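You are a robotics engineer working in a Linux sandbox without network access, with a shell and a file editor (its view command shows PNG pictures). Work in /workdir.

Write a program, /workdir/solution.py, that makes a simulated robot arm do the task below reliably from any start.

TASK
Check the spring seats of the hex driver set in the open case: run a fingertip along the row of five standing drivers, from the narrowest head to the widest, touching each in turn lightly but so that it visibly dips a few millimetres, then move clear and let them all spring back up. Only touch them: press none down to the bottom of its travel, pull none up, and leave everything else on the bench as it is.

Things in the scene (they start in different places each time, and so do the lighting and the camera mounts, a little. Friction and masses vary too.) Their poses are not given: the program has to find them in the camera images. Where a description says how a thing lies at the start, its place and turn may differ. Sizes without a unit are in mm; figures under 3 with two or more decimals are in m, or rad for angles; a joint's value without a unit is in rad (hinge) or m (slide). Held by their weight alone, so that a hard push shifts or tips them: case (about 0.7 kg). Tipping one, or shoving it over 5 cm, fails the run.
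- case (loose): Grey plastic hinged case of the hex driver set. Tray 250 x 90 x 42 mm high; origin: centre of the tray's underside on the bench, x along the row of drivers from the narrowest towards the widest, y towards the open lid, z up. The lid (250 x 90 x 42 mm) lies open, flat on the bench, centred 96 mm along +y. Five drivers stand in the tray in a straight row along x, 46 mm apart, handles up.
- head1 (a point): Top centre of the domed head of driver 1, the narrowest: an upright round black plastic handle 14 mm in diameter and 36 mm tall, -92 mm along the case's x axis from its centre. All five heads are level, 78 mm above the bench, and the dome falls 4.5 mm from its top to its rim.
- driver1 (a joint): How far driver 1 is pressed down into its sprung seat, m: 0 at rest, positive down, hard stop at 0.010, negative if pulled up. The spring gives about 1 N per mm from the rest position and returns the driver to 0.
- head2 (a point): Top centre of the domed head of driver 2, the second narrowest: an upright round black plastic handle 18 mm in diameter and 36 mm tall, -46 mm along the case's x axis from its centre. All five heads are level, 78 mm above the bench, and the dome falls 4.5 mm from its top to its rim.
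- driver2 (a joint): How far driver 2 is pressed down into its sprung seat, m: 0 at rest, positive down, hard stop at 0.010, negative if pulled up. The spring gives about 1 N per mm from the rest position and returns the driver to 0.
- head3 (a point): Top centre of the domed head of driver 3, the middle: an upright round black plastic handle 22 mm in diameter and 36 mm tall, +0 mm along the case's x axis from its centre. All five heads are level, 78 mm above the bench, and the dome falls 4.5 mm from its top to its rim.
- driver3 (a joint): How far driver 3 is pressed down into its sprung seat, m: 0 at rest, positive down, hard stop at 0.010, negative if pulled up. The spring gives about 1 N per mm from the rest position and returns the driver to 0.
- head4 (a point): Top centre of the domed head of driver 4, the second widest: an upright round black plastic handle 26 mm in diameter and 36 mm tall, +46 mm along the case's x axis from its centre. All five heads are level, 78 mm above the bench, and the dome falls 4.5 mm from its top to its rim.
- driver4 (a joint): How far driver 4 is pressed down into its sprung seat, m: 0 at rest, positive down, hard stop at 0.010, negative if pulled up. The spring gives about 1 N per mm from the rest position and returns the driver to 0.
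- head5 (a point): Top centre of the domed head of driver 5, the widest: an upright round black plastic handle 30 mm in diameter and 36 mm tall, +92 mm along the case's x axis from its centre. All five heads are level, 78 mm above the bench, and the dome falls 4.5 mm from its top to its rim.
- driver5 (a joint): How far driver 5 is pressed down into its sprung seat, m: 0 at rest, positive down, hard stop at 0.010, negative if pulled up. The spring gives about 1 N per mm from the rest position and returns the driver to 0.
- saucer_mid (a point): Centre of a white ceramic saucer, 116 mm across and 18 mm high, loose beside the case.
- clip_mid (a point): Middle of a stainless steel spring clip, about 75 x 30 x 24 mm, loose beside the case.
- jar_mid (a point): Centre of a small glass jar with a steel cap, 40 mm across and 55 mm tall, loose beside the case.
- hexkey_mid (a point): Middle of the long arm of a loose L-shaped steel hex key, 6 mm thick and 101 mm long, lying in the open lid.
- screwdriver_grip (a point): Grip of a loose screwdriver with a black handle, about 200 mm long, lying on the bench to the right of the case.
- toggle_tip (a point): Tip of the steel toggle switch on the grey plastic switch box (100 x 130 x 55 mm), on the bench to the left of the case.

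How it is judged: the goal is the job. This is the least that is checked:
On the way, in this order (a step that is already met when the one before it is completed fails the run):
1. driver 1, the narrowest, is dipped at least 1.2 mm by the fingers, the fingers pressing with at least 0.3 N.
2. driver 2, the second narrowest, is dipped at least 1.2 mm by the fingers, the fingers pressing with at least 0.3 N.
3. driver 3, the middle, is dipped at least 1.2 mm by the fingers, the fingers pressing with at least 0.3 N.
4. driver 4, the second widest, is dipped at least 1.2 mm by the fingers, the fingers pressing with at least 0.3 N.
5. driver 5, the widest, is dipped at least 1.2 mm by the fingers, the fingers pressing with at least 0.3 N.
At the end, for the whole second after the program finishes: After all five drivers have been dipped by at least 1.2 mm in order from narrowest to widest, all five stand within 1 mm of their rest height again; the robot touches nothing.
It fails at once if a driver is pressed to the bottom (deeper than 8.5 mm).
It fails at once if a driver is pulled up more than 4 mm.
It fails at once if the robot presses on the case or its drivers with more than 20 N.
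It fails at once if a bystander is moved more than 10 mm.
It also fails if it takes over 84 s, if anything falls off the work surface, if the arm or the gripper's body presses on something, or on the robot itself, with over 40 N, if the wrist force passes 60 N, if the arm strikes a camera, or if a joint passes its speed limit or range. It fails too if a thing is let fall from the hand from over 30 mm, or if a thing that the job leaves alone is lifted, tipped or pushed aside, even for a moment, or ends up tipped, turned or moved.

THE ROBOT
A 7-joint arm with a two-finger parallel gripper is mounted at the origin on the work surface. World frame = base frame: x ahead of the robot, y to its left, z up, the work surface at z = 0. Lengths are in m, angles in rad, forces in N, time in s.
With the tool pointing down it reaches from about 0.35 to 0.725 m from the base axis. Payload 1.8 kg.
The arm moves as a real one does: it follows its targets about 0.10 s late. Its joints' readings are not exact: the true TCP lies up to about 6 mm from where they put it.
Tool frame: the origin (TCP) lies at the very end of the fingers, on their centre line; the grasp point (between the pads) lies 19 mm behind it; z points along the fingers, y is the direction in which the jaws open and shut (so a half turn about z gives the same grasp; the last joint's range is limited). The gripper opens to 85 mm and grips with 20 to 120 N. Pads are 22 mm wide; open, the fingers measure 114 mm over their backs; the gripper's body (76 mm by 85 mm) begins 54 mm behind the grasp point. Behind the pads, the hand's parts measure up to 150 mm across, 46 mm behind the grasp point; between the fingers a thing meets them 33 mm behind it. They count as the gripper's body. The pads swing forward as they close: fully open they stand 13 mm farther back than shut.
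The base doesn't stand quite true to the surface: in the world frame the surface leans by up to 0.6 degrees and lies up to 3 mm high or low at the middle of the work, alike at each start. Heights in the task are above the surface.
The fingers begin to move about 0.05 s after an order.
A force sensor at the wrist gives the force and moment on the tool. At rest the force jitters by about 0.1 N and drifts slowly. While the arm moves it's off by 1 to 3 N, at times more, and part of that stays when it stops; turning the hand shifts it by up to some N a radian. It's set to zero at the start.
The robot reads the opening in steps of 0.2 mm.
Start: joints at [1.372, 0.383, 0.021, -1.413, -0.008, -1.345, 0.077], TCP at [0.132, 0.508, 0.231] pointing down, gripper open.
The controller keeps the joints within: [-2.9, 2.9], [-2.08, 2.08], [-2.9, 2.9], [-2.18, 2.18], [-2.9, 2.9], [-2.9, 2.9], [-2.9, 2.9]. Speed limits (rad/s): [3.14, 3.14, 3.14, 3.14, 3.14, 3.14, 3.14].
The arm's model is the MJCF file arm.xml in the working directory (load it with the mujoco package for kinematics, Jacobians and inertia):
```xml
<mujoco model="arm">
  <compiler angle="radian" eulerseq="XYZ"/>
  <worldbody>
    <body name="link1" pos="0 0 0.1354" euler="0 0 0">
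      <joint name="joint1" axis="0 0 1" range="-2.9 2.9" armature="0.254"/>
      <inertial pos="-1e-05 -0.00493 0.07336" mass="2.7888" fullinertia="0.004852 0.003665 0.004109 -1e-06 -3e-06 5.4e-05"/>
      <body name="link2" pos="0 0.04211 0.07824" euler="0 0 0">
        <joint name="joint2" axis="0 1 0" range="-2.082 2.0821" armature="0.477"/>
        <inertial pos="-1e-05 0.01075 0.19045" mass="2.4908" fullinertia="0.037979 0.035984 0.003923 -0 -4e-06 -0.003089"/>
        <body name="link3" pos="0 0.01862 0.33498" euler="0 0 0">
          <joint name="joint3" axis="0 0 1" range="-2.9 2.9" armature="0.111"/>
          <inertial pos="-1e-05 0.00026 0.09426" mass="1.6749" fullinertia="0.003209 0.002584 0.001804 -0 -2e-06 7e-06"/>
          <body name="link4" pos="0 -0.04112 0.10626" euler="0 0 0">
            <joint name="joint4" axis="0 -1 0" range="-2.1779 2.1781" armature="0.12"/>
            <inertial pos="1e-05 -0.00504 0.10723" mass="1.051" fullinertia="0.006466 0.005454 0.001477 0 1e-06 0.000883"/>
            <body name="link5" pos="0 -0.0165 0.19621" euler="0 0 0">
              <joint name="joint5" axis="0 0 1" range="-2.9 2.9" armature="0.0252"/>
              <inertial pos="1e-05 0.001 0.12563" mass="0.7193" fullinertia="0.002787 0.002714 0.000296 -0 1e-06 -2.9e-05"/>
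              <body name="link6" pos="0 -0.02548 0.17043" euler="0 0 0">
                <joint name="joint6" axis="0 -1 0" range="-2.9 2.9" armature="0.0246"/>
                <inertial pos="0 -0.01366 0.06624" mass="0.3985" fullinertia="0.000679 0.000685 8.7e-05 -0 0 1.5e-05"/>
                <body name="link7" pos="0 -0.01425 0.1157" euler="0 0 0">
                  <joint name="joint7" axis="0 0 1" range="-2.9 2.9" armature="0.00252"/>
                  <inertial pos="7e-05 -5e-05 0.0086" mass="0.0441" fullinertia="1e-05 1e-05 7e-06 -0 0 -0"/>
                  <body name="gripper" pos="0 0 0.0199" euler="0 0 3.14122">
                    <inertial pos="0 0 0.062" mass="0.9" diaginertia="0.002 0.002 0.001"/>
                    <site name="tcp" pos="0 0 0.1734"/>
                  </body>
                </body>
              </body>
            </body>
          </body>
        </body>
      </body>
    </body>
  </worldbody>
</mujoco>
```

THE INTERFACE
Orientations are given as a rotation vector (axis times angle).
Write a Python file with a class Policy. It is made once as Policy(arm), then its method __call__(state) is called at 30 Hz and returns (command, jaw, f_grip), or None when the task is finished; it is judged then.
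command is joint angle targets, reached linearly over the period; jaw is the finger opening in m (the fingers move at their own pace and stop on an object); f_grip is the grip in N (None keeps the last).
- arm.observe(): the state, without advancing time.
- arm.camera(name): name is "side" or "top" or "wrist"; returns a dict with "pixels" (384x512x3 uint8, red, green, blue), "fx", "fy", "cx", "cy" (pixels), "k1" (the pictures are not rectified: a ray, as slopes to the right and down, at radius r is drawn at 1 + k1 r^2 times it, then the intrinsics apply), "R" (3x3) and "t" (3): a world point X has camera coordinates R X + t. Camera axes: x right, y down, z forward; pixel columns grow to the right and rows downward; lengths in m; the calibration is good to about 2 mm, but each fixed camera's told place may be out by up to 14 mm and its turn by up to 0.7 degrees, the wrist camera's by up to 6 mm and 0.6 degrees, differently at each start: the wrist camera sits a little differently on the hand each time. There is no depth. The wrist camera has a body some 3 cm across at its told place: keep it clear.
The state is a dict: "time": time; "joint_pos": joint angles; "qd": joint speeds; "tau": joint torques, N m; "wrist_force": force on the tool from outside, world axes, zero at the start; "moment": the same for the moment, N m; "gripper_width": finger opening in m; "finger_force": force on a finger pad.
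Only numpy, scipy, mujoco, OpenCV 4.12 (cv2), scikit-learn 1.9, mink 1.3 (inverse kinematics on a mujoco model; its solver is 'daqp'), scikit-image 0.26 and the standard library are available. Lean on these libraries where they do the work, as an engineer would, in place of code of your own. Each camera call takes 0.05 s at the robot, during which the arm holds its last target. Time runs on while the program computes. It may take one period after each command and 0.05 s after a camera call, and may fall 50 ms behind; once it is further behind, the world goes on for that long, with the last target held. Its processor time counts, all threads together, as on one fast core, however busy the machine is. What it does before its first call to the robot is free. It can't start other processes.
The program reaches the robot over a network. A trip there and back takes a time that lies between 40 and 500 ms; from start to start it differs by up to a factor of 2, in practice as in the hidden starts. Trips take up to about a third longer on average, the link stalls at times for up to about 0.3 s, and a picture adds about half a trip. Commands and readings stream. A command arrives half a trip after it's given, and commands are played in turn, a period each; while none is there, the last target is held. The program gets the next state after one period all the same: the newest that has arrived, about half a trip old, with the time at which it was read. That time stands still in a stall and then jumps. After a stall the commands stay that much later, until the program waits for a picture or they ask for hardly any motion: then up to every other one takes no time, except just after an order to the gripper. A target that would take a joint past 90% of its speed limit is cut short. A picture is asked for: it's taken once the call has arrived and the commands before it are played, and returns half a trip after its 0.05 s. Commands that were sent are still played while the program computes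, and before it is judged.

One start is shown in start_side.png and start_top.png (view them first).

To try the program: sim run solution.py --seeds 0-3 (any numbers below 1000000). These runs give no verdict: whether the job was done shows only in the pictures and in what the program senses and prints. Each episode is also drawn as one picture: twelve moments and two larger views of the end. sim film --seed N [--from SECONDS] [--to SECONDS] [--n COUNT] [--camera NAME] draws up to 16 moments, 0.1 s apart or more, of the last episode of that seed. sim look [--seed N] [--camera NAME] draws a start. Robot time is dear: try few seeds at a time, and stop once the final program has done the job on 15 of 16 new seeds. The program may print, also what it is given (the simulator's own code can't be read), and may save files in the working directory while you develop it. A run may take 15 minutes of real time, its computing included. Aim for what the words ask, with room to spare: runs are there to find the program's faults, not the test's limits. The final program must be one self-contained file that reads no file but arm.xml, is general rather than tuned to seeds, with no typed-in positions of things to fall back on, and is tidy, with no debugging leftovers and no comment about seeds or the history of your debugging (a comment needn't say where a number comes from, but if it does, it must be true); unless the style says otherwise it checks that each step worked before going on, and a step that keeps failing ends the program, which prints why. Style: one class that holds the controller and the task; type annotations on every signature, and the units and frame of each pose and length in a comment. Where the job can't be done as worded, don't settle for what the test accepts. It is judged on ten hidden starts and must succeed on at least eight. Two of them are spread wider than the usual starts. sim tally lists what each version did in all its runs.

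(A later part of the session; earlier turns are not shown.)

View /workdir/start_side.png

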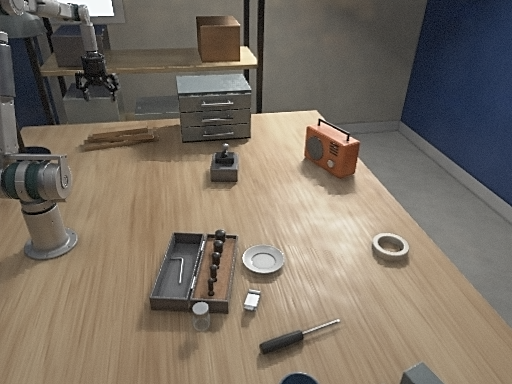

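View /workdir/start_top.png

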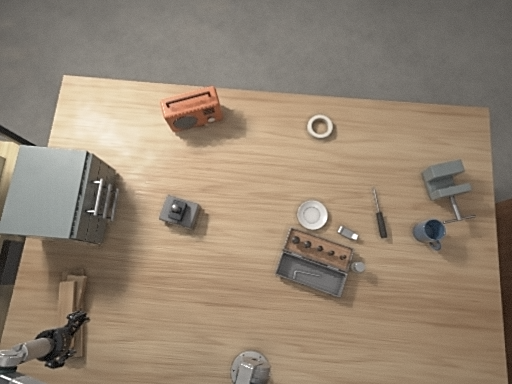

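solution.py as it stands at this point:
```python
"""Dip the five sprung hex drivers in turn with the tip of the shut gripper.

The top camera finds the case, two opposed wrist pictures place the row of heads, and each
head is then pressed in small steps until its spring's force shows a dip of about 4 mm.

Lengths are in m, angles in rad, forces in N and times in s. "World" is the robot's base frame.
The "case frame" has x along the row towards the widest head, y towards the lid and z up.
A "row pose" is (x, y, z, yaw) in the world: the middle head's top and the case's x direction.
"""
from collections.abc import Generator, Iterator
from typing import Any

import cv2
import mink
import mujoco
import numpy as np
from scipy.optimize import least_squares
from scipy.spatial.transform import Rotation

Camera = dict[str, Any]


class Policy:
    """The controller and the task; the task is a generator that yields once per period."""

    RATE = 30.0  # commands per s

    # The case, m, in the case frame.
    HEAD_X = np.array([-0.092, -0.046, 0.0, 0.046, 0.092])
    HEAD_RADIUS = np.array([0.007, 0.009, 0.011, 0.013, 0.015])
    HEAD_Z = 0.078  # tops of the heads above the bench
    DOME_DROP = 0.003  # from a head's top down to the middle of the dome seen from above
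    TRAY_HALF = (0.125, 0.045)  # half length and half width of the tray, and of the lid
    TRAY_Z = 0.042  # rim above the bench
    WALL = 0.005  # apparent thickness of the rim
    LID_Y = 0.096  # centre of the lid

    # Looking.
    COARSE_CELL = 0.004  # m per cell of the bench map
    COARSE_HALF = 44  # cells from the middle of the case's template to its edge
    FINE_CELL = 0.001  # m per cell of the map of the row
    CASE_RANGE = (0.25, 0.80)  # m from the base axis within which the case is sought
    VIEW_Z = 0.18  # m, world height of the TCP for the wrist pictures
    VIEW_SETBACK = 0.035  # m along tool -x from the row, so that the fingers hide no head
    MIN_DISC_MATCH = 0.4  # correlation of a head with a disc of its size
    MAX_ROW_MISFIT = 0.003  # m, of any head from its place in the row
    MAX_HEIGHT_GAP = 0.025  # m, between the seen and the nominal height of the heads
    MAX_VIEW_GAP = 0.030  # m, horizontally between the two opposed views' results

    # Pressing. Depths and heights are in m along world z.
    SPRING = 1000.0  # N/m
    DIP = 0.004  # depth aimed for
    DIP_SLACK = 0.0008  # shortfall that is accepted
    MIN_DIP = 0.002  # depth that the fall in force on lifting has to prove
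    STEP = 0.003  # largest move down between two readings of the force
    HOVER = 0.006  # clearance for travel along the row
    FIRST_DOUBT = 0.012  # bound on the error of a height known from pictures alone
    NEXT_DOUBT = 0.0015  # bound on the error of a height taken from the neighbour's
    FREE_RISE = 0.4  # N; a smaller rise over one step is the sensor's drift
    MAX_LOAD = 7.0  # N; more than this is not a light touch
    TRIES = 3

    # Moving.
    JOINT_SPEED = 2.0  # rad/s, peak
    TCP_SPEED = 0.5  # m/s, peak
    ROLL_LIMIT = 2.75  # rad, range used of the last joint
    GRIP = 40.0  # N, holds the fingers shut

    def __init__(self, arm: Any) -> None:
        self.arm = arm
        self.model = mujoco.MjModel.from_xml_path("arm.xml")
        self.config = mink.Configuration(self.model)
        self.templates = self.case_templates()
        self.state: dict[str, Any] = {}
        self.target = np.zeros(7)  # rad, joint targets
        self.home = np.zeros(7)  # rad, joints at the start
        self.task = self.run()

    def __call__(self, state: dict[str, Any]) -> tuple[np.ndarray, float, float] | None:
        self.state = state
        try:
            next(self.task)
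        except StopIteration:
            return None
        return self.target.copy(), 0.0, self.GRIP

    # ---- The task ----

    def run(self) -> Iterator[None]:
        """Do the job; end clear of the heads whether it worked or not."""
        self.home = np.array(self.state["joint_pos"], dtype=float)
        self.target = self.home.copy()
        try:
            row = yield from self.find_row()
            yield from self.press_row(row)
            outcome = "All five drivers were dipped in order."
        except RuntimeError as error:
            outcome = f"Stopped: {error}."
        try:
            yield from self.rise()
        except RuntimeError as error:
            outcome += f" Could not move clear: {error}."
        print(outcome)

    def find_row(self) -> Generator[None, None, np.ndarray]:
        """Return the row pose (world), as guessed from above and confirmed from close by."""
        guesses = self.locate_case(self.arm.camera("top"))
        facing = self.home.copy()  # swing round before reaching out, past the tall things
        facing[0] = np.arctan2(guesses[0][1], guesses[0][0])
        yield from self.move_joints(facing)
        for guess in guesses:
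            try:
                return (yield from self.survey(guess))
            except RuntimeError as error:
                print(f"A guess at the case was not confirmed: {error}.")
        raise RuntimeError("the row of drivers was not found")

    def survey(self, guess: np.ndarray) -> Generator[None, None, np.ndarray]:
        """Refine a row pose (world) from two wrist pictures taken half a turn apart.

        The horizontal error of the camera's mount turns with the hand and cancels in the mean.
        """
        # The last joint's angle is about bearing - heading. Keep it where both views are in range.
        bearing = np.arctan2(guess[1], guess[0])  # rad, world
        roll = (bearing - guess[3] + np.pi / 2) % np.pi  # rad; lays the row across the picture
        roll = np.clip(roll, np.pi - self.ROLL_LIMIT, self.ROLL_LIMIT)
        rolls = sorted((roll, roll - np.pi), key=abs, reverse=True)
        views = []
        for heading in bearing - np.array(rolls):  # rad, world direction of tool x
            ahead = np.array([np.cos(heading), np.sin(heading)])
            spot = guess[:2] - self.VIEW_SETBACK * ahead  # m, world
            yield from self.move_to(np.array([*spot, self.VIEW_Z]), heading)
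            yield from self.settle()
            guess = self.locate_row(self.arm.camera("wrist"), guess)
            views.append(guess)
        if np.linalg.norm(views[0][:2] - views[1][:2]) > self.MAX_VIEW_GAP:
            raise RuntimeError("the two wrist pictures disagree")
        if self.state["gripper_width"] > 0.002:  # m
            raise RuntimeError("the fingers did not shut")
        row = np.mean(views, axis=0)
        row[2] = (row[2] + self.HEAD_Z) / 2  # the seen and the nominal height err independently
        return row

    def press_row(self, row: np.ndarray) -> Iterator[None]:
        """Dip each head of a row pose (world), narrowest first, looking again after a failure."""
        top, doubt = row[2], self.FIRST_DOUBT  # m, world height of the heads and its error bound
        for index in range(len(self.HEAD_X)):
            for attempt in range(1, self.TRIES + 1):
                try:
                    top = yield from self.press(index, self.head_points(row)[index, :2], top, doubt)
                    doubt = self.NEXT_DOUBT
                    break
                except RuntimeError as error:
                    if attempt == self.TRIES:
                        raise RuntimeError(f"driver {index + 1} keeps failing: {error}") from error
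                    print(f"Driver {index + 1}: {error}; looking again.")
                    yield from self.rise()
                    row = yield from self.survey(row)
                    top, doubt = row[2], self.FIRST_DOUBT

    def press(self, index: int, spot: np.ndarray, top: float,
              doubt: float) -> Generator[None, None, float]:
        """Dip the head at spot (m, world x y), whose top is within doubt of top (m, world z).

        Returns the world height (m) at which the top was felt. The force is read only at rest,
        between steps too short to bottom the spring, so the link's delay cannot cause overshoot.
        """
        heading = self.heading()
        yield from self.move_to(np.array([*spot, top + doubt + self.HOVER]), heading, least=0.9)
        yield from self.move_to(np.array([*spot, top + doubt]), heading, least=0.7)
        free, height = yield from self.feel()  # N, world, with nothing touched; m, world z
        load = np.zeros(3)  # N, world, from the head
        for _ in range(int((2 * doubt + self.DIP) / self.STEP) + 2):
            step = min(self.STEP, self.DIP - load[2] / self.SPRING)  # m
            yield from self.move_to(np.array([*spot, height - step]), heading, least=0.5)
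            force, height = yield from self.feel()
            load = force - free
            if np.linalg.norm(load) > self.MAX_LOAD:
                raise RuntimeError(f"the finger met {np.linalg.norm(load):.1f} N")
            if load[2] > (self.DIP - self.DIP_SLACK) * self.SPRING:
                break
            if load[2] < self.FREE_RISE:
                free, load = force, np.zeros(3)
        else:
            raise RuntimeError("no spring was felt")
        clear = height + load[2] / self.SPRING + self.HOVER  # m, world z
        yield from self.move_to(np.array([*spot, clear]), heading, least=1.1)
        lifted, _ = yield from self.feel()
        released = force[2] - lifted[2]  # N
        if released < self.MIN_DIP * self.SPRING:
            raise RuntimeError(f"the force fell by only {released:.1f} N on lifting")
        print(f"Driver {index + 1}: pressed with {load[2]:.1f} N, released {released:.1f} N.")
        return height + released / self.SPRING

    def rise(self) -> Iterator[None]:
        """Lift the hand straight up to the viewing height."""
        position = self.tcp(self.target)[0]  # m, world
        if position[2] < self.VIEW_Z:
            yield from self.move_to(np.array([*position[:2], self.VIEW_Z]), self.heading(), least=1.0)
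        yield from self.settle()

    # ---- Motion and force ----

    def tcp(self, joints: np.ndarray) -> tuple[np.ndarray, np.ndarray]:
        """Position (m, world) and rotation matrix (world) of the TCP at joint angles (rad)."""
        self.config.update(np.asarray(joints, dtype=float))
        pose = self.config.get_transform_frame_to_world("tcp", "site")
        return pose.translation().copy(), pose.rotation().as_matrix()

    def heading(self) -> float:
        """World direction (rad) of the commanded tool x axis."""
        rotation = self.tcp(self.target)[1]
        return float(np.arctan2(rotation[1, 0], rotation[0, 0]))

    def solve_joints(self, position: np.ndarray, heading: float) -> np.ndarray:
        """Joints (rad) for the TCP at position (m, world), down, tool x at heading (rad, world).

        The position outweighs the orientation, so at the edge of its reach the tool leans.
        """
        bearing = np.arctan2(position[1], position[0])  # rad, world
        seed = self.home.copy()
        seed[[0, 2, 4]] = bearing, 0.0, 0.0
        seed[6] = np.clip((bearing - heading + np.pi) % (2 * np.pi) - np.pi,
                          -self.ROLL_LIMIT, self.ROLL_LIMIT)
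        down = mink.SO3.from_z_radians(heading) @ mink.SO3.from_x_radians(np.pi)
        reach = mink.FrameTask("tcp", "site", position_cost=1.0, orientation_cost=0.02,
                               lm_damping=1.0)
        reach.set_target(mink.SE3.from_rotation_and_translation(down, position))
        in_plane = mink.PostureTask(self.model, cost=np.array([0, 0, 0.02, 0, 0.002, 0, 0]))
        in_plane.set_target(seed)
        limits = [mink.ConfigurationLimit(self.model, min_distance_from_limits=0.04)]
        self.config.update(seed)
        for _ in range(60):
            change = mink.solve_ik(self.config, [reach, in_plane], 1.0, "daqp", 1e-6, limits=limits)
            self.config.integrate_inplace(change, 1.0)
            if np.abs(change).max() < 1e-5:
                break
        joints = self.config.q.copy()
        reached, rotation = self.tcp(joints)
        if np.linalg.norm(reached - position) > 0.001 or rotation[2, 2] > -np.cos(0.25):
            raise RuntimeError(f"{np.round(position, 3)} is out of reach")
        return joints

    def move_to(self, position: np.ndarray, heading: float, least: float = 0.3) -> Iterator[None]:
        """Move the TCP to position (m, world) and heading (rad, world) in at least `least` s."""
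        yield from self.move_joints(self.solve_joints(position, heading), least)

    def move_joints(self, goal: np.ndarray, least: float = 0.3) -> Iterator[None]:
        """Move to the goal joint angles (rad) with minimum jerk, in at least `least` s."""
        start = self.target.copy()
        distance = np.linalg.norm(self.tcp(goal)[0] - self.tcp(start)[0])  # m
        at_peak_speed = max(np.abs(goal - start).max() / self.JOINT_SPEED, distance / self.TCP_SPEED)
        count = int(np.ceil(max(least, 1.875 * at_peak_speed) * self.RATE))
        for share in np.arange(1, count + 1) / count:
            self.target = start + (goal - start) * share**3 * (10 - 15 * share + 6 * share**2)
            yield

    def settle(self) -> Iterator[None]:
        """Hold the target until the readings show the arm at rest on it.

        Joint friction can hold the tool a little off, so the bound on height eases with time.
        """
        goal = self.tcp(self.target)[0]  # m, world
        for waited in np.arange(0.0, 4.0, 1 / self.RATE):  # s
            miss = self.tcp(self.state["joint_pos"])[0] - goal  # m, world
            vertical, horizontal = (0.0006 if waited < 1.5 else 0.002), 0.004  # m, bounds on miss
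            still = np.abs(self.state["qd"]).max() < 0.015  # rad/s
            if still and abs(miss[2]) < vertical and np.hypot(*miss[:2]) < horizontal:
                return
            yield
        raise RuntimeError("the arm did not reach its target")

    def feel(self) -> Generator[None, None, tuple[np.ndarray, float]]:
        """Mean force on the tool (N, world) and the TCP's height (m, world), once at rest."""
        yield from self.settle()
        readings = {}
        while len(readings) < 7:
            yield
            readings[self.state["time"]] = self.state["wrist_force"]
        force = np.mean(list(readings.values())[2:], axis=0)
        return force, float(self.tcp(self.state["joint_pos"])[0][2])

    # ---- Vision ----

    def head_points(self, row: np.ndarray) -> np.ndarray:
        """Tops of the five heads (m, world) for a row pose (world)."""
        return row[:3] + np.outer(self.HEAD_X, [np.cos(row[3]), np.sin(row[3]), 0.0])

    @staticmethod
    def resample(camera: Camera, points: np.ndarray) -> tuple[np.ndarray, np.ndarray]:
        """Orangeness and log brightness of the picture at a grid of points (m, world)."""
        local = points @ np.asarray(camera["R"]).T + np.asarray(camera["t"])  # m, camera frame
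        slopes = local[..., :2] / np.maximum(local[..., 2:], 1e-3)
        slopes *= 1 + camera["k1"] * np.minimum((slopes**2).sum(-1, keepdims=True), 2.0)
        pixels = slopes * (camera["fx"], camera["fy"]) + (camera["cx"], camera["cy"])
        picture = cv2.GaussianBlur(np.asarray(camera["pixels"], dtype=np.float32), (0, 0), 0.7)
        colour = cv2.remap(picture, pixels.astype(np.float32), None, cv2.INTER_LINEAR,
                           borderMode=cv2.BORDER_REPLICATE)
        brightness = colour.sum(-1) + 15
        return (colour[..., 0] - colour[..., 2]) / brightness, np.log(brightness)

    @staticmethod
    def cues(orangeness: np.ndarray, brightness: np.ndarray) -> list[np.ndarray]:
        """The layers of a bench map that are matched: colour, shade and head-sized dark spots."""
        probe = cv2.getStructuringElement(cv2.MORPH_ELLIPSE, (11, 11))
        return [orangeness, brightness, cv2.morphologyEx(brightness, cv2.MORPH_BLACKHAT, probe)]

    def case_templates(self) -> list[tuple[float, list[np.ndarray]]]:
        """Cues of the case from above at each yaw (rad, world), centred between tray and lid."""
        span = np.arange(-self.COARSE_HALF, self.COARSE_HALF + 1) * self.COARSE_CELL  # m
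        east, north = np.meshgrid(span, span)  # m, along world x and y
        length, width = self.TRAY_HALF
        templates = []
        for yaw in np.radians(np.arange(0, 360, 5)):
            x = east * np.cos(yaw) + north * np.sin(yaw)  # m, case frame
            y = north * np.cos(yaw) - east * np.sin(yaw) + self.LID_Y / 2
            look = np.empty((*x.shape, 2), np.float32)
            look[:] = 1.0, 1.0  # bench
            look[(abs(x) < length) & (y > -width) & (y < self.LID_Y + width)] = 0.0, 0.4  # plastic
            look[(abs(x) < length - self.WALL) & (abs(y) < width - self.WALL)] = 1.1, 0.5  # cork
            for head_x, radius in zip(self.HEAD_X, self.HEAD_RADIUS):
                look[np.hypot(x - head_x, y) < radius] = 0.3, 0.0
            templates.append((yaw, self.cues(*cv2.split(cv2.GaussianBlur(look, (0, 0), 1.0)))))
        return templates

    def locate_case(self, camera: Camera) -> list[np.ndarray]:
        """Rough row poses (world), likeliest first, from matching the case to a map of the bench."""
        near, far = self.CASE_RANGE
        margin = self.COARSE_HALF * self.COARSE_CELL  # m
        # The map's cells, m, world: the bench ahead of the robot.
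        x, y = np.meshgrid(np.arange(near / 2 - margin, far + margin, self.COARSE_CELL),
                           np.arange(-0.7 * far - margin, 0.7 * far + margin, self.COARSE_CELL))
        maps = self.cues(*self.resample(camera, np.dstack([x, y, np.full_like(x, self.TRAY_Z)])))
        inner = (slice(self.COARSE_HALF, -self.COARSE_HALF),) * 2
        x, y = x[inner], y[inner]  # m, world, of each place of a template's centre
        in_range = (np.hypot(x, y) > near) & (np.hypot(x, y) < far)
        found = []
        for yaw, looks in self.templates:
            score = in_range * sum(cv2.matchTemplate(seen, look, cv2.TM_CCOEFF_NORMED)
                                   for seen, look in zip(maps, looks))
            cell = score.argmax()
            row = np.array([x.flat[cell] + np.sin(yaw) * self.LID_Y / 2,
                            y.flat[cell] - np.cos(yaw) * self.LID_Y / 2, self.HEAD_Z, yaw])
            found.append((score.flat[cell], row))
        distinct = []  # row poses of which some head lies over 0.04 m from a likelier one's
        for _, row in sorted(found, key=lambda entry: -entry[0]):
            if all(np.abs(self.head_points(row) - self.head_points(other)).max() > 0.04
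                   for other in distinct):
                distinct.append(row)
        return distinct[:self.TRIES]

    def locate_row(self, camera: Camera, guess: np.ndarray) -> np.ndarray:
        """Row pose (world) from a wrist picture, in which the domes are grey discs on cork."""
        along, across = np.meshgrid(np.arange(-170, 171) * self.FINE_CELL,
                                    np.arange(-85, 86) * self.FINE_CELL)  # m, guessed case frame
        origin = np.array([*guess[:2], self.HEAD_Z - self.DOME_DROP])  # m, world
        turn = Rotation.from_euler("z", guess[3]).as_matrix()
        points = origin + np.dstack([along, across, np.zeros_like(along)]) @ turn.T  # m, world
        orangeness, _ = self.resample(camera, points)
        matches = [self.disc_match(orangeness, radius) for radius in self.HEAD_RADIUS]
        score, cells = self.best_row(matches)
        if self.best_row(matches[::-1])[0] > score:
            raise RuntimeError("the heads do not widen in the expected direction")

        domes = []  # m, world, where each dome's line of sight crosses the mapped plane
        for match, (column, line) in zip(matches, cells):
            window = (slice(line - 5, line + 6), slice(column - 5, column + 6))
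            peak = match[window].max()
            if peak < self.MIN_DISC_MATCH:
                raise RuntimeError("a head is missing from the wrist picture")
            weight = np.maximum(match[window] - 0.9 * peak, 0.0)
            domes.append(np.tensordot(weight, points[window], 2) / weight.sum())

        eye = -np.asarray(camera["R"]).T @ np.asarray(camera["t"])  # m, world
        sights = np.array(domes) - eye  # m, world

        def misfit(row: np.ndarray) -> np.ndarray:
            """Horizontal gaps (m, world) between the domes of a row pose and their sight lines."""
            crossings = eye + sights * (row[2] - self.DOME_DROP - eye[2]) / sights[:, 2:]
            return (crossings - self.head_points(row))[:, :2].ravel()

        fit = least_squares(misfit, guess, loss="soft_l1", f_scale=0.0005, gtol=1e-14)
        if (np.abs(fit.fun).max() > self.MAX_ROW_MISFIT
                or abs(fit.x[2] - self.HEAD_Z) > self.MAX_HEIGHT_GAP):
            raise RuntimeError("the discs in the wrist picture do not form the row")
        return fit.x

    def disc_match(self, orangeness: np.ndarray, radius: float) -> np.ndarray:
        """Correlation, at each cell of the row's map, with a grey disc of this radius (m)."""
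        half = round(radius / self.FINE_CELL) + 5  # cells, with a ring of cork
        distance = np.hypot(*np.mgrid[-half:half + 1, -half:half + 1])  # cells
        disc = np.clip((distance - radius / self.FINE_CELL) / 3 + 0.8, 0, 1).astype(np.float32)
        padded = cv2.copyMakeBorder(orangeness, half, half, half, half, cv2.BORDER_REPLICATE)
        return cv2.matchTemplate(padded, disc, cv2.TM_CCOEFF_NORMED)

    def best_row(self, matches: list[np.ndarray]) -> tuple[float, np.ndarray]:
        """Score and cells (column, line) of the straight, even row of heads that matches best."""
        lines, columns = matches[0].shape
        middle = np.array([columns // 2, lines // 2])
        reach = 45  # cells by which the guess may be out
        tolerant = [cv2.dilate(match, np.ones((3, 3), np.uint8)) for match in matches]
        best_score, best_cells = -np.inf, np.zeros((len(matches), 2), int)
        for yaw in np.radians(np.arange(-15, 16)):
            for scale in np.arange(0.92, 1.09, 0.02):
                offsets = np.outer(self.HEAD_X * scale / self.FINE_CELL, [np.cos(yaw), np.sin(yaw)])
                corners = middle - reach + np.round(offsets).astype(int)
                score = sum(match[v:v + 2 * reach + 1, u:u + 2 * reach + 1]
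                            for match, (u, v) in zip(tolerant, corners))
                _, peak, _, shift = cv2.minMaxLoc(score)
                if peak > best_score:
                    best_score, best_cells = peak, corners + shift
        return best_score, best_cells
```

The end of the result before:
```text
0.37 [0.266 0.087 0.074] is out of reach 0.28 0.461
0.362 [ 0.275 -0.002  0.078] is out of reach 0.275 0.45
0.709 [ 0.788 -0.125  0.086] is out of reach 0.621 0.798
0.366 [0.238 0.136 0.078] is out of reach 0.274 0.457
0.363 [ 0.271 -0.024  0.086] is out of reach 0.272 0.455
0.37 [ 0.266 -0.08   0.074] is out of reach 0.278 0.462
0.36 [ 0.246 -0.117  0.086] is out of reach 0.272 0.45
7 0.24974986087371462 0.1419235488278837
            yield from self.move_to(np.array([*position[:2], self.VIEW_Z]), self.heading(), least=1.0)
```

```bash
cd /workdir; python - <<'E'
s=open('solution.py').read()
s=s.replace('''            yield from self.move_to(np.array([*position[:2], self.VIEW_Z]), self.heading(), least=1.0)
''','''            position[2] = self.VIEW_Z
            yield from self.move_to(position, self.heading(), least=1.0)
''')
open('solution.py','w').write(s)
E
sim run solution.py --seeds 100-107
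```

```text
seed 100: ran (41.4 s, 0.31 s of it while the program computed)
  peaks (forces smoothed over 0.04 s; joint_speed as a share of its limit): {'wrist_N': 4.74, 'joint_speed': 0.64}
  printed:
    Driver 1: pressed with 3.5 N, released 3.4 N.
    Driver 2: pressed with 3.4 N, released 3.6 N.
    Driver 3: pressed with 3.6 N, released 3.2 N.
    Driver 4: pressed with 3.9 N, released 3.8 N.
    Driver 5: pressed with 3.9 N, released 4.2 N.
    All five drivers were dipped in order.
seed 101: ran (43.56 s, 0.3 s of it while the program computed)
  peaks (forces smoothed over 0.04 s; joint_speed as a share of its limit): {'wrist_N': 4.17, 'joint_speed': 0.63}
  printed:
    Driver 1: pressed with 3.5 N, released 3.4 N.
    Driver 2: pressed with 3.7 N, released 3.7 N.
    Driver 3: pressed with 3.4 N, released 3.5 N.
    Driver 4: pressed with 3.5 N, released 3.7 N.
    Driver 5: pressed with 3.4 N, released 3.6 N.
    All five drivers were dipped in order.
seed 102: ran (42.21 s, 0.3 s of it while the program computed)
  peaks (forces smoothed over 0.04 s; joint_speed as a share of its limit): {'wrist_N': 3.87, 'joint_speed': 0.64}
  printed:
    Driver 1: pressed with 3.7 N, released 4.1 N.
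    Driver 2: pressed with 3.7 N, released 4.0 N.
    Driver 3: pressed with 3.6 N, released 4.0 N.
    Driver 4: pressed with 3.5 N, released 3.7 N.
    Driver 5: pressed with 3.4 N, released 3.5 N.
    All five drivers were dipped in order.
seed 103: ran (41.93 s, 0.3 s of it while the program computed)
  peaks (forces smoothed over 0.04 s; joint_speed as a share of its limit): {'wrist_N': 4.34, 'joint_speed': 0.64}
  printed:
    Driver 1: pressed with 3.7 N, released 3.9 N.
    Driver 2: pressed with 3.5 N, released 3.8 N.
    Driver 3: pressed with 3.5 N, released 3.7 N.
    Driver 4: pressed with 3.6 N, released 3.7 N.
    Driver 5: pressed with 3.9 N, released 4.1 N.
    All five drivers were dipped in order.
seed 104: ran (41.71 s, 0.28 s of it while the program computed)
  peaks (forces smoothed over 0.04 s; joint_speed as a share of its limit): {'wrist_N': 4.02, 'joint_speed': 0.64}
  printed:
    Driver 1: pressed with 3.4 N, released 3.7 N.
    Driver 2: pressed with 3.6 N, released 3.8 N.
    Driver 3: pressed with 3.4 N, released 3.9 N.
    Driver 4: pressed with 3.6 N, released 3.8 N.
    Driver 5: pressed with 3.5 N, released 3.4 N.
    All five drivers were dipped in order.
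seed 105: ran (41.23 s, 0.26 s of it while the program computed)
  peaks (forces smoothed over 0.04 s; joint_speed as a share of its limit): {'wrist_N': 4.33, 'joint_speed': 0.64}
  printed:
    Driver 1: pressed with 3.7 N, released 3.7 N.
    Driver 2: pressed with 3.5 N, released 3.3 N.
    Driver 3: pressed with 3.4 N, released 3.6 N.
    Driver 4: pressed with 3.7 N, released 3.8 N.
    Driver 5: pressed with 3.6 N, released 3.8 N.
    All five drivers were dipped in order.
seed 106: ran (41.66 s, 0.27 s of it while the program computed)
  peaks (forces smoothed over 0.04 s; joint_speed as a share of its limit): {'wrist_N': 3.96, 'joint_speed': 0.64}
  printed:
    Driver 1: pressed with 3.5 N, released 3.9 N.
    Driver 2: pressed with 3.4 N, released 3.7 N.
    Driver 3: pressed with 3.4 N, released 3.4 N.
    Driver 4: pressed with 3.5 N, released 3.9 N.
    Driver 5: pressed with 3.3 N, released 3.4 N.
    All five drivers were dipped in order.
seed 107: ran (44.22 s, 0.3 s of it while the program computed)
  peaks (forces smoothed over 0.04 s; joint_speed as a share of its limit): {'wrist_N': 4.27, 'joint_speed': 0.64}
  printed:
    Driver 1: pressed with 3.7 N, released 3.8 N.
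    Driver 2: pressed with 3.8 N, released 4.2 N.
    Driver 3: pressed with 3.4 N, released 3.7 N.
    Driver 4: pressed with 3.9 N, released 4.2 N.
    Driver 5: pressed with 3.8 N, released 3.9 N.
    All five drivers were dipped in order.
seed 100 drawn, picture: /workdir/pics/film_15_100.png
seed 101 drawn, picture: /workdir/pics/film_15_101.png
seed 102 drawn, picture: /workdir/pics/film_15_102.png
seed 103 drawn, picture: /workdir/pics/film_15_103.png
seed 104 drawn, picture: /workdir/pics/film_15_104.png
seed 105 drawn, picture: /workdir/pics/film_15_105.png
seed 106 drawn, picture: /workdir/pics/film_15_106.png
seed 107 drawn, picture: /workdir/pics/film_15_107.png
8 run
```

```bash
cd /workdir; sim run solution.py --seeds 108-115 | grep -v drawn; sim tally; sim film --seed 107 --from 28 --to 35.5 --n 16 --camera wrist
python - <<'E'
import cv2,glob,numpy as np
fs=[glob.glob(f'pics/film_*_{s}.png')[0] for s in range(100,116)]
im=[cv2.resize(cv2.imread(f)[675:,:600],(480,365)) for f in fs]
cv2.imwrite('m.png',np.vstack([np.hstack(im[i:i+4]) for i in range(0,16,4)]))
E
```

View /workdir/m.png

```text
seed 108: ran (43.03 s, 0.29 s of it while the program computed)
  peaks (forces smoothed over 0.04 s; joint_speed as a share of its limit): {'wrist_N': 5.86, 'joint_speed': 0.64}
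  printed:
    Driver 1: pressed with 3.2 N, released 3.5 N.
    Driver 2: pressed with 3.5 N, released 3.8 N.
    Driver 3: pressed with 3.4 N, released 3.4 N.
    Driver 4: pressed with 3.5 N, released 3.9 N.
    Driver 5: pressed with 3.5 N, released 3.5 N.
    All five drivers were dipped in order.
seed 109: ran (43.12 s, 0.3 s of it while the program computed)
  peaks (forces smoothed over 0.04 s; joint_speed as a share of its limit): {'wrist_N': 4.89, 'joint_speed': 0.64}
  printed:
    Driver 1: pressed with 3.3 N, released 3.6 N.
    Driver 2: pressed with 3.6 N, released 3.5 N.
    Driver 3: pressed with 3.2 N, released 3.5 N.
    Driver 4: pressed with 3.7 N, released 4.0 N.
    Driver 5: pressed with 3.4 N, released 3.5 N.
    All five drivers were dipped in order.
seed 110: ran (43.02 s, 0.3 s of it while the program computed)
  peaks (forces smoothed over 0.04 s; joint_speed as a share of its limit): {'wrist_N': 4.19, 'joint_speed': 0.63}
  printed:
    Driver 1: pressed with 3.9 N, released 3.8 N.
    Driver 2: pressed with 3.5 N, released 3.4 N.
    Driver 3: pressed with 3.5 N, released 3.3 N.
    Driver 4: pressed with 3.8 N, released 3.8 N.
    Driver 5: pressed with 3.5 N, released 3.4 N.
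    All five drivers were dipped in order.
seed 111: ran (45.2 s, 0.28 s of it while the program computed)
  peaks (forces smoothed over 0.04 s; joint_speed as a share of its limit): {'wrist_N': 4.17, 'joint_speed': 0.64}
  printed:
    Driver 1: pressed with 3.6 N, released 3.7 N.
    Driver 2: pressed with 3.7 N, released 3.9 N.
    Driver 3: pressed with 3.8 N, released 4.1 N.
    Driver 4: pressed with 3.3 N, released 3.5 N.
    Driver 5: pressed with 3.6 N, released 3.6 N.
    All five drivers were dipped in order.
seed 112: ran (41.97 s, 0.28 s of it while the program computed)
  peaks (forces smoothed over 0.04 s; joint_speed as a share of its limit): {'wrist_N': 4.02, 'joint_speed': 0.63}
  printed:
    Driver 1: pressed with 3.4 N, released 3.3 N.
    Driver 2: pressed with 3.4 N, released 3.7 N.
    Driver 3: pressed with 3.6 N, released 3.6 N.
    Driver 4: pressed with 3.7 N, released 3.7 N.
    Driver 5: pressed with 3.6 N, released 4.0 N.
    All five drivers were dipped in order.
seed 113: ran (43.38 s, 0.28 s of it while the program computed)
  peaks (forces smoothed over 0.04 s; joint_speed as a share of its limit): {'wrist_N': 4.25, 'joint_speed': 0.63}
  printed:
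    Driver 1: pressed with 3.5 N, released 4.0 N.
    Driver 2: pressed with 3.7 N, released 4.0 N.
    Driver 3: pressed with 3.4 N, released 3.5 N.
    Driver 4: pressed with 3.8 N, released 4.3 N.
    Driver 5: pressed with 3.5 N, released 3.7 N.
    All five drivers were dipped in order.
seed 114: ran (44.23 s, 0.29 s of it while the program computed)
  peaks (forces smoothed over 0.04 s; joint_speed as a share of its limit): {'wrist_N': 3.97, 'joint_speed': 0.64}
  printed:
    Driver 1: pressed with 3.6 N, released 3.8 N.
    Driver 2: pressed with 3.6 N, released 3.6 N.
    Driver 3: pressed with 3.6 N, released 3.8 N.
    Driver 4: pressed with 3.6 N, released 3.7 N.
    Driver 5: pressed with 3.7 N, released 3.8 N.
    All five drivers were dipped in order.
seed 115: ran (42.37 s, 0.28 s of it while the program computed)
  peaks (forces smoothed over 0.04 s; joint_speed as a share of its limit): {'wrist_N': 4.27, 'joint_speed': 0.64}
  printed:
    Driver 1: pressed with 3.6 N, released 4.1 N.
    Driver 2: pressed with 3.6 N, released 3.8 N.
    Driver 3: pressed with 3.6 N, released 4.1 N.
    Driver 4: pressed with 3.4 N, released 3.6 N.
    Driver 5: pressed with 3.7 N, released 4.2 N.
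    All five drivers were dipped in order.
8 run
version 1, probe.py: 2 runs, on seeds 1-2; peak wrist force 2 N, highest fall 0 mm, largest shift of a thing to be left alone 0 mm
version 2, dev.py: 2 runs, on seeds 3-4; peak wrist force 5 N, highest fall 0 mm, largest shift of a thing to be left alone 7 mm
version 3, dev.py: 3 runs, on seeds 3,22-23; peak wrist force 5 N, highest fall 0 mm, largest shift of a thing to be left alone 2 mm
version 4, solution.py as it stands: 16 runs, on seeds 100-115; peak wrist force 6 N, highest fall 0 mm, largest shift of a thing to be left alone 3 mm
picture: /workdir/pics/part_0_107.png
```

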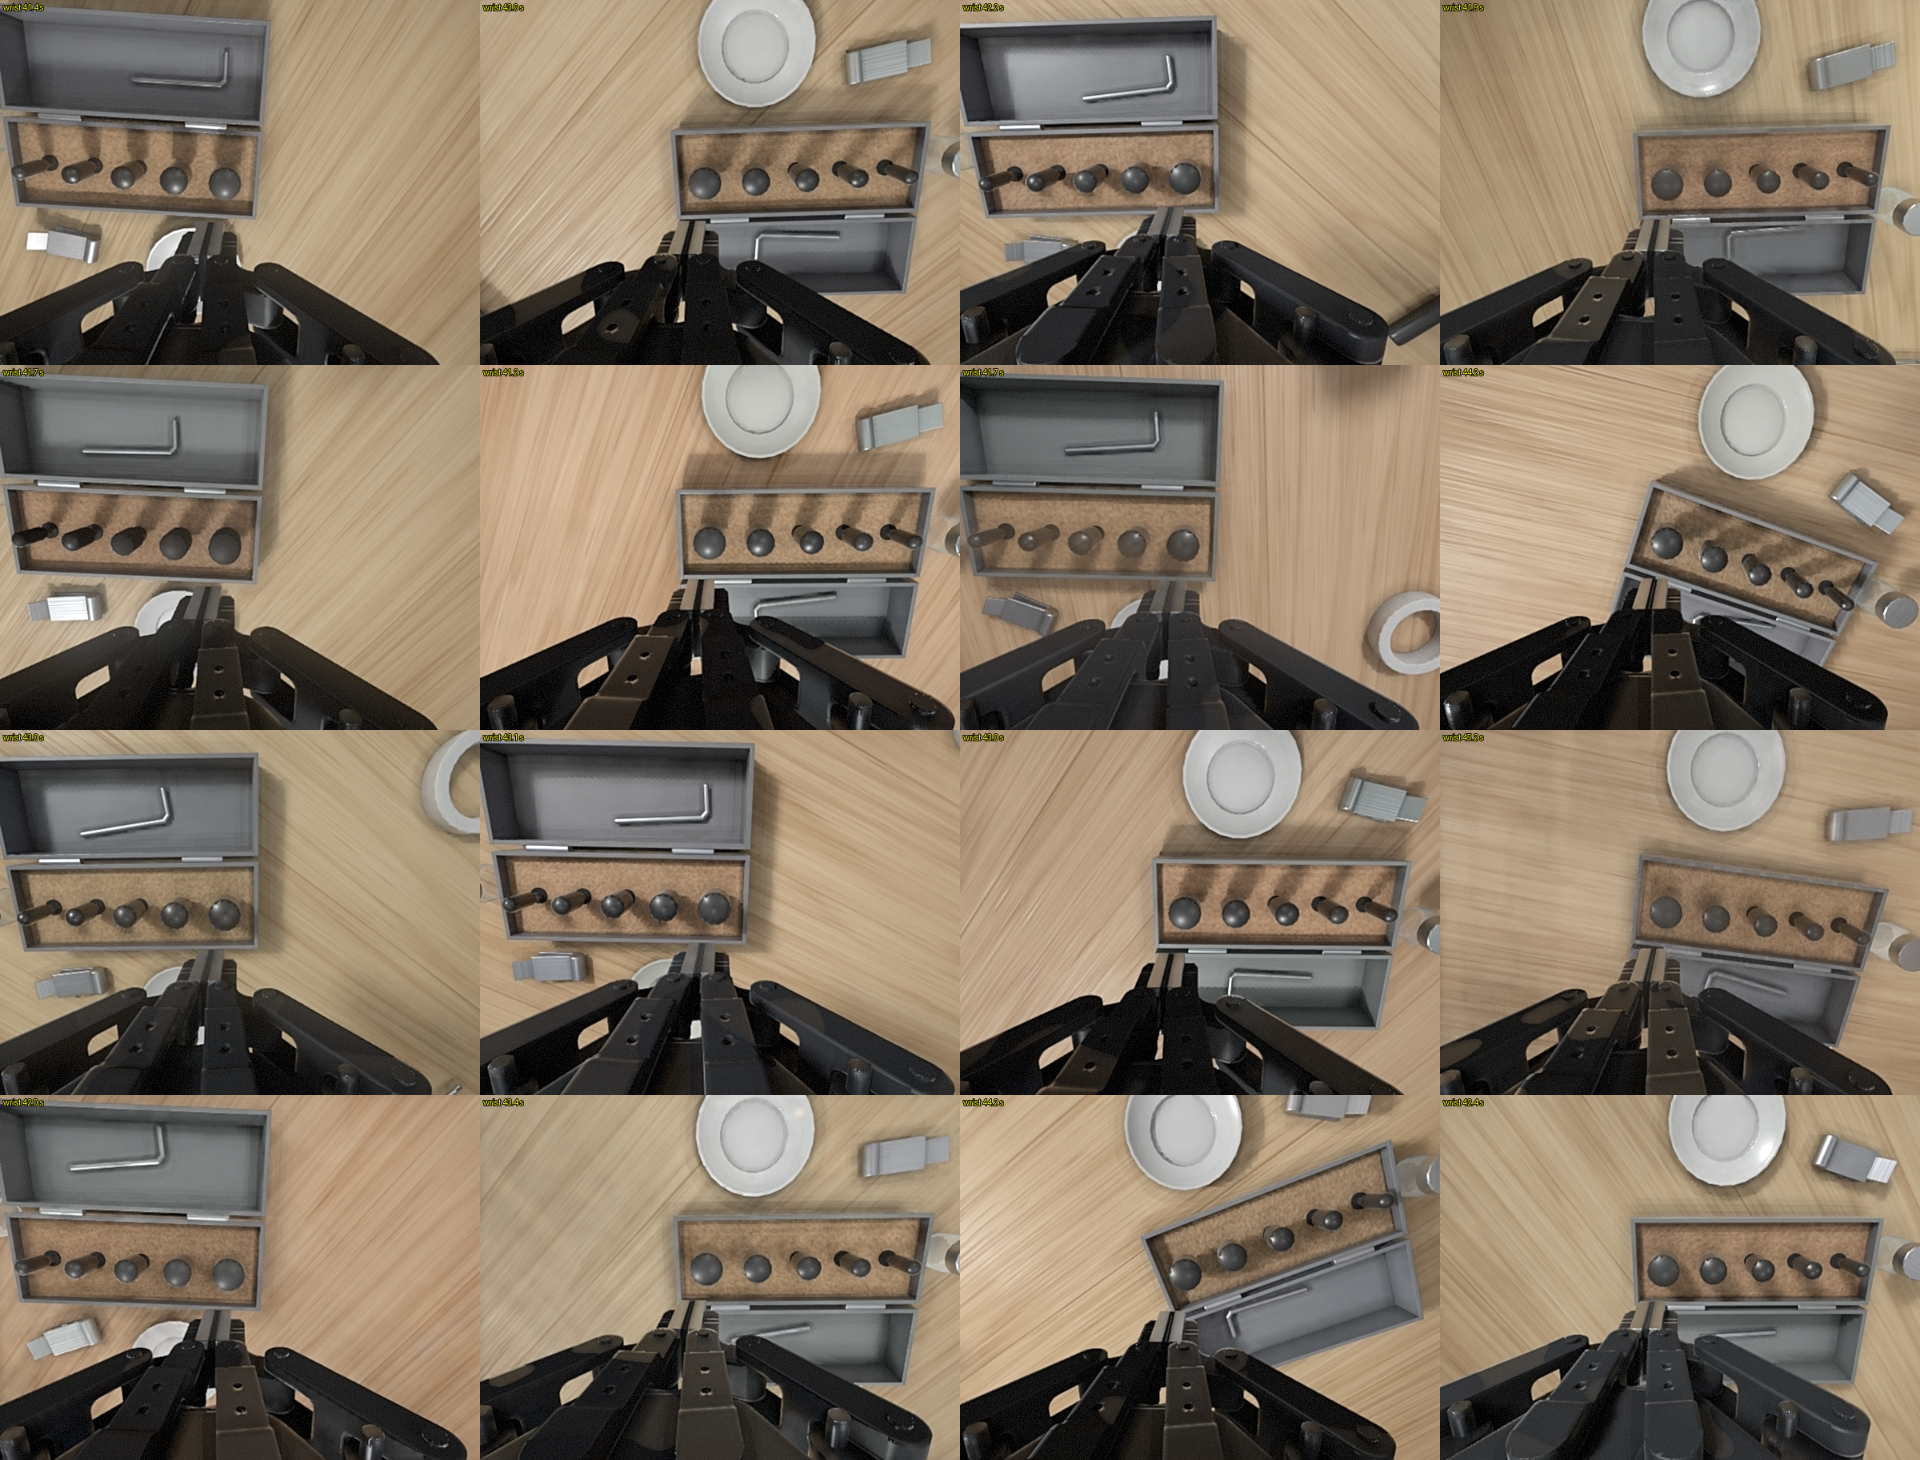

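```bash
cd /workdir; sim film --seed 108 --from 0 --to 43 --n 2 --camera side; python - <<'E'
import cv2,glob
for f in sorted(glob.glob('pics/part*')): print(f,cv2.imread(f).shape)
E
cat > an5.py <<'E'
import pickle,glob,numpy as np
from solution import Policy
np.set_printoptions(precision=1,suppress=True,linewidth=160)
P=Policy(None)
for f in sorted(glob.glob('data/d*'))[-3:]:
    pics,log=pickle.load(open(f,'rb'));print(f)
    t=np.array([s['time'] for s,q in log]);F=np.array([s['wrist_force'] for s,q in log]);pm=np.array([P.tcp(s['joint_pos'])[0] for s,q in log])*1e3
    c=(F[:,2]>0.6)&(pm[:,2]<pm[:,2].min()+5);i=np.flatnonzero(c)
    for seg in np.split(i,np.flatnonzero(np.diff(i)>20)+1):
        d=pm[seg,:2]-pm[seg[0],:2];print(' t',t[seg[[0,-1]]],'lat range',d.min(0),d.max(0),'end',d[-1],'Flat',F[seg,:2].min(0),F[seg,:2].max(0))
    for k in seg[-22::2]: print('    ',t[k].round(2),pm[k],F[k],(log[k][0]['joint_pos']-log[seg[0]][0]['joint_pos'])*1e3)
E
python an5.py
```

View /workdir/pics/part_0_107.png

```text
picture: /workdir/pics/part_1_108.png
pics/part_0_107.png (900, 1200, 3)
pics/part_1_108.png (450, 1200, 3)
data/d1799214195147551002.pkl
 t [12.7 14.4] lat range [-1. -0.] [0.  0.5] end [-1.   0.5] Flat [-0.4 -1.1] [2.3 0.1]
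 t [17.9 20.1] lat range [-1. -0.] [0.  0.4] end [-1.   0.4] Flat [-0.6 -0.7] [1.9 0.1]
 t [23.4 25.6] lat range [-1.2 -0. ] [0.  0.4] end [-1.2  0.4] Flat [-0.5 -1.1] [2.1 0.2]
 t [28.8 31.1] lat range [-1.4 -0. ] [0.  0.2] end [-1.4  0.2] Flat [-0.3 -0.7] [2.4 0.2]
 t [34.5 36.6] lat range [-1.8 -0.2] [0. 0.] end [-1.8 -0.2] Flat [-0.4 -0.3] [2.4 0.4]
     35.94 [690.   -6.5  74.7] [-0.1  0.1  3.8] [ 0.1  2.4 -0.  -3.7 -0.2  6.  -0. ]
     36.01 [690.   -6.5  74.7] [-0.   0.1  3.6] [ 0.1  2.4 -0.  -3.7 -0.2  6.  -0. ]
     36.08 [690.   -6.5  74.7] [-0.   0.1  3.6] [ 0.1  2.4 -0.  -3.7 -0.2  6.  -0. ]
     36.14 [690.   -6.5  74.7] [-0.   0.   3.5] [ 0.1  2.4 -0.  -3.7 -0.2  6.  -0. ]
     36.22 [690.   -6.5  74.7] [-0.   0.1  3.5] [ 0.1  2.4 -0.  -3.7 -0.3  5.9 -0. ]
     36.28 [690.   -6.5  74.7] [-0.   0.1  3.6] [ 0.1  2.4 -0.  -3.7 -0.2  6.  -0. ]
     36.35 [690.   -6.5  74.8] [0.9 0.2 3.6] [ 0.1  2.4 -0.  -3.6 -0.3  5.6 -0. ]
     36.42 [689.9  -6.5  75. ] [1.9 0.1 3. ] [ 0.1  2.5  0.1 -2.7 -0.4  4.1 -0. ]
     36.48 [689.8  -6.5  75.7] [ 2.4 -0.1  2.8] [ 0.1  2.5  0.1 -0.9 -0.4  1.5 -0. ]
     36.54 [689.4  -6.5  76.3] [ 2.2 -0.1  1.7] [ 0.   2.5  0.1  0.8 -0.3 -2.3 -0. ]
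     36.62 [688.5  -6.6  77.4] [-0.1  0.1  1.1] [-0.2  1.4  0.   2.   0.2 -7.  -0. ]
data/d1799214244104969484.pkl
 t [12.6 15. ] lat range [-2.7 -0.1] [0.  1.3] end [-2.7  1.3] Flat [-0.5 -1.8] [2.2 0.6]
 t [18.3 20.6] lat range [-1.2 -0. ] [0.  0.7] end [-1.2  0.7] Flat [-0.4 -0.4] [2.  0.5]
 t [23.8 26. ] lat range [-1.4 -0. ] [0.  0.3] end [-1.4  0.3] Flat [-0.5 -0.9] [2.7 0.5]
 t [29.5 31.8] lat range [-1.6 -0. ] [0.  0.2] end [-1.6  0.2] Flat [-0.6 -0.6] [2.3 0.5]
 t [35.1 37.2] lat range [-1.8 -0. ] [0.  0.5] end [-1.8  0.5] Flat [-0.3 -0.8] [2.1 0.4]
     36.52 [470.2 -66.3  75.1] [-0.2  0.2  3.7] [ 0.   4.7 -0.1 -3.6  0.1  8.4 -0. ]
     36.58 [470.2 -66.3  75.1] [-0.1  0.1  3.7] [ 0.   4.7 -0.1 -3.6  0.1  8.4 -0.2]
     36.65 [470.2 -66.3  75.1] [-0.2 -0.   3.6] [ 0.   4.7 -0.1 -3.7  0.1  8.4 -0.2]
     36.7 [470.2 -66.3  75.1] [-0.3  0.1  3.6] [ 0.   4.7 -0.1 -3.6  0.1  8.4 -0.2]
     36.78 [470.2 -66.3  75.1] [-0.2  0.1  3.7] [ 0.   4.7 -0.1 -3.6  0.1  8.4 -0.2]
     36.85 [470.2 -66.3  75.2] [-0.   0.1  3.8] [ 0.   4.7 -0.1 -3.6  0.1  8.3 -0.2]
     36.92 [470.2 -66.3  75.1] [0.1 0.1 3.7] [ 0.   4.7 -0.1 -3.6  0.1  8.3 -0.2]
     36.98 [470.2 -66.3  75.2] [ 0.1 -0.   3.7] [ 0.   4.7 -0.1 -3.6  0.1  8.3 -0.2]
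     37.05 [470.  -66.3  75.7] [ 2.1 -0.1  3.5] [ 0.1  3.7  0.  -3.2 -0.2  6.6 -0.2]
     37.12 [469.8 -66.2  77.1] [ 2.1 -0.4  2.5] [ 0.1  1.8 -0.  -1.6 -0.   2.2 -0.2]
     37.18 [468.9 -66.   78. ] [ 0.9 -0.4  1. ] [ 0.1  0.2 -0.  -1.1  1.  -2.4 -0.2]
data/d1799214246135708513.pkl
 t [13.7 16.1] lat range [-2.  -0.1] [0. 0.] end [-2.  -0.1] Flat [-0.6 -0.9] [1.8 0.3]
 t [19.7 22.1] lat range [-1.3 -0. ] [0. 0.] end [-1.3 -0. ] Flat [-1.5 -0.7] [1.7 0.1]
 t [25.5 27.9] lat range [-1.5 -0. ] [0.  0.2] end [-1.5  0.2] Flat [-1.1 -0.6] [1.4 0.1]
 t [31.4 33.7] lat range [-1.2 -0.2] [0. 0.] end [-1.2 -0.2] Flat [-0.9 -0.5] [2.2 0.6]
 t [37.2 39.7] lat range [-1.4 -0. ] [0.  0.3] end [-1.4  0.3] Flat [-0.7 -0.4] [1.9 0.4]
     39.29 [ 642.8 -141.4   74.5] [-0.5 -0.1  4. ] [ 0.   3.5 -0.1 -4.4 -0.1  7.7  0. ]
     39.36 [ 642.8 -141.4   74.5] [-0.4  0.1  3.9] [ 0.   3.5 -0.1 -4.4 -0.1  7.7 -0. ]
     39.42 [ 642.8 -141.4   74.5] [-0.4 -0.1  3.9] [ 0.   3.5 -0.1 -4.4 -0.1  7.7  0. ]
     39.49 [ 642.7 -141.4   74.5] [ 0.3 -0.   4. ] [ 0.   3.5 -0.1 -4.3 -0.1  7.4  0. ]
     39.56 [ 642.7 -141.4   74.9] [ 1.8 -0.1  3.5] [ 0.1  3.5  0.  -3.3 -0.3  5.6 -0. ]
     39.62 [ 642.3 -141.3   75.6] [1.9 0.4 2.7] [ 0.   3.3  0.  -1.6 -0.1  1.8 -0. ]
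     39.69 [ 641.9 -141.1   76.7] [ 1.4 -0.   1.3] [ 0.   2.3  0.  -0.3  0.2 -1.9 -0. ]
     39.73 [ 641.5 -141.    77.4] [ 0.2 -0.2  1.2] [ 0.   1.5 -0.   0.4  0.4 -4.5 -0. ]
     39.73 [ 641.5 -141.    77.4] [ 0.2 -0.2  1.2] [ 0.   1.5 -0.   0.4  0.4 -4.5 -0. ]
     39.73 [ 641.5 -141.    77.4] [ 0.2 -0.2  1.2] [ 0.   1.5 -0.   0.4  0.4 -4.5 -0. ]
     39.73 [ 641.5 -141.    77.4] [ 0.2 -0.2  1.2] [ 0.   1.5 -0.   0.4  0.4 -4.5 -0. ]
```

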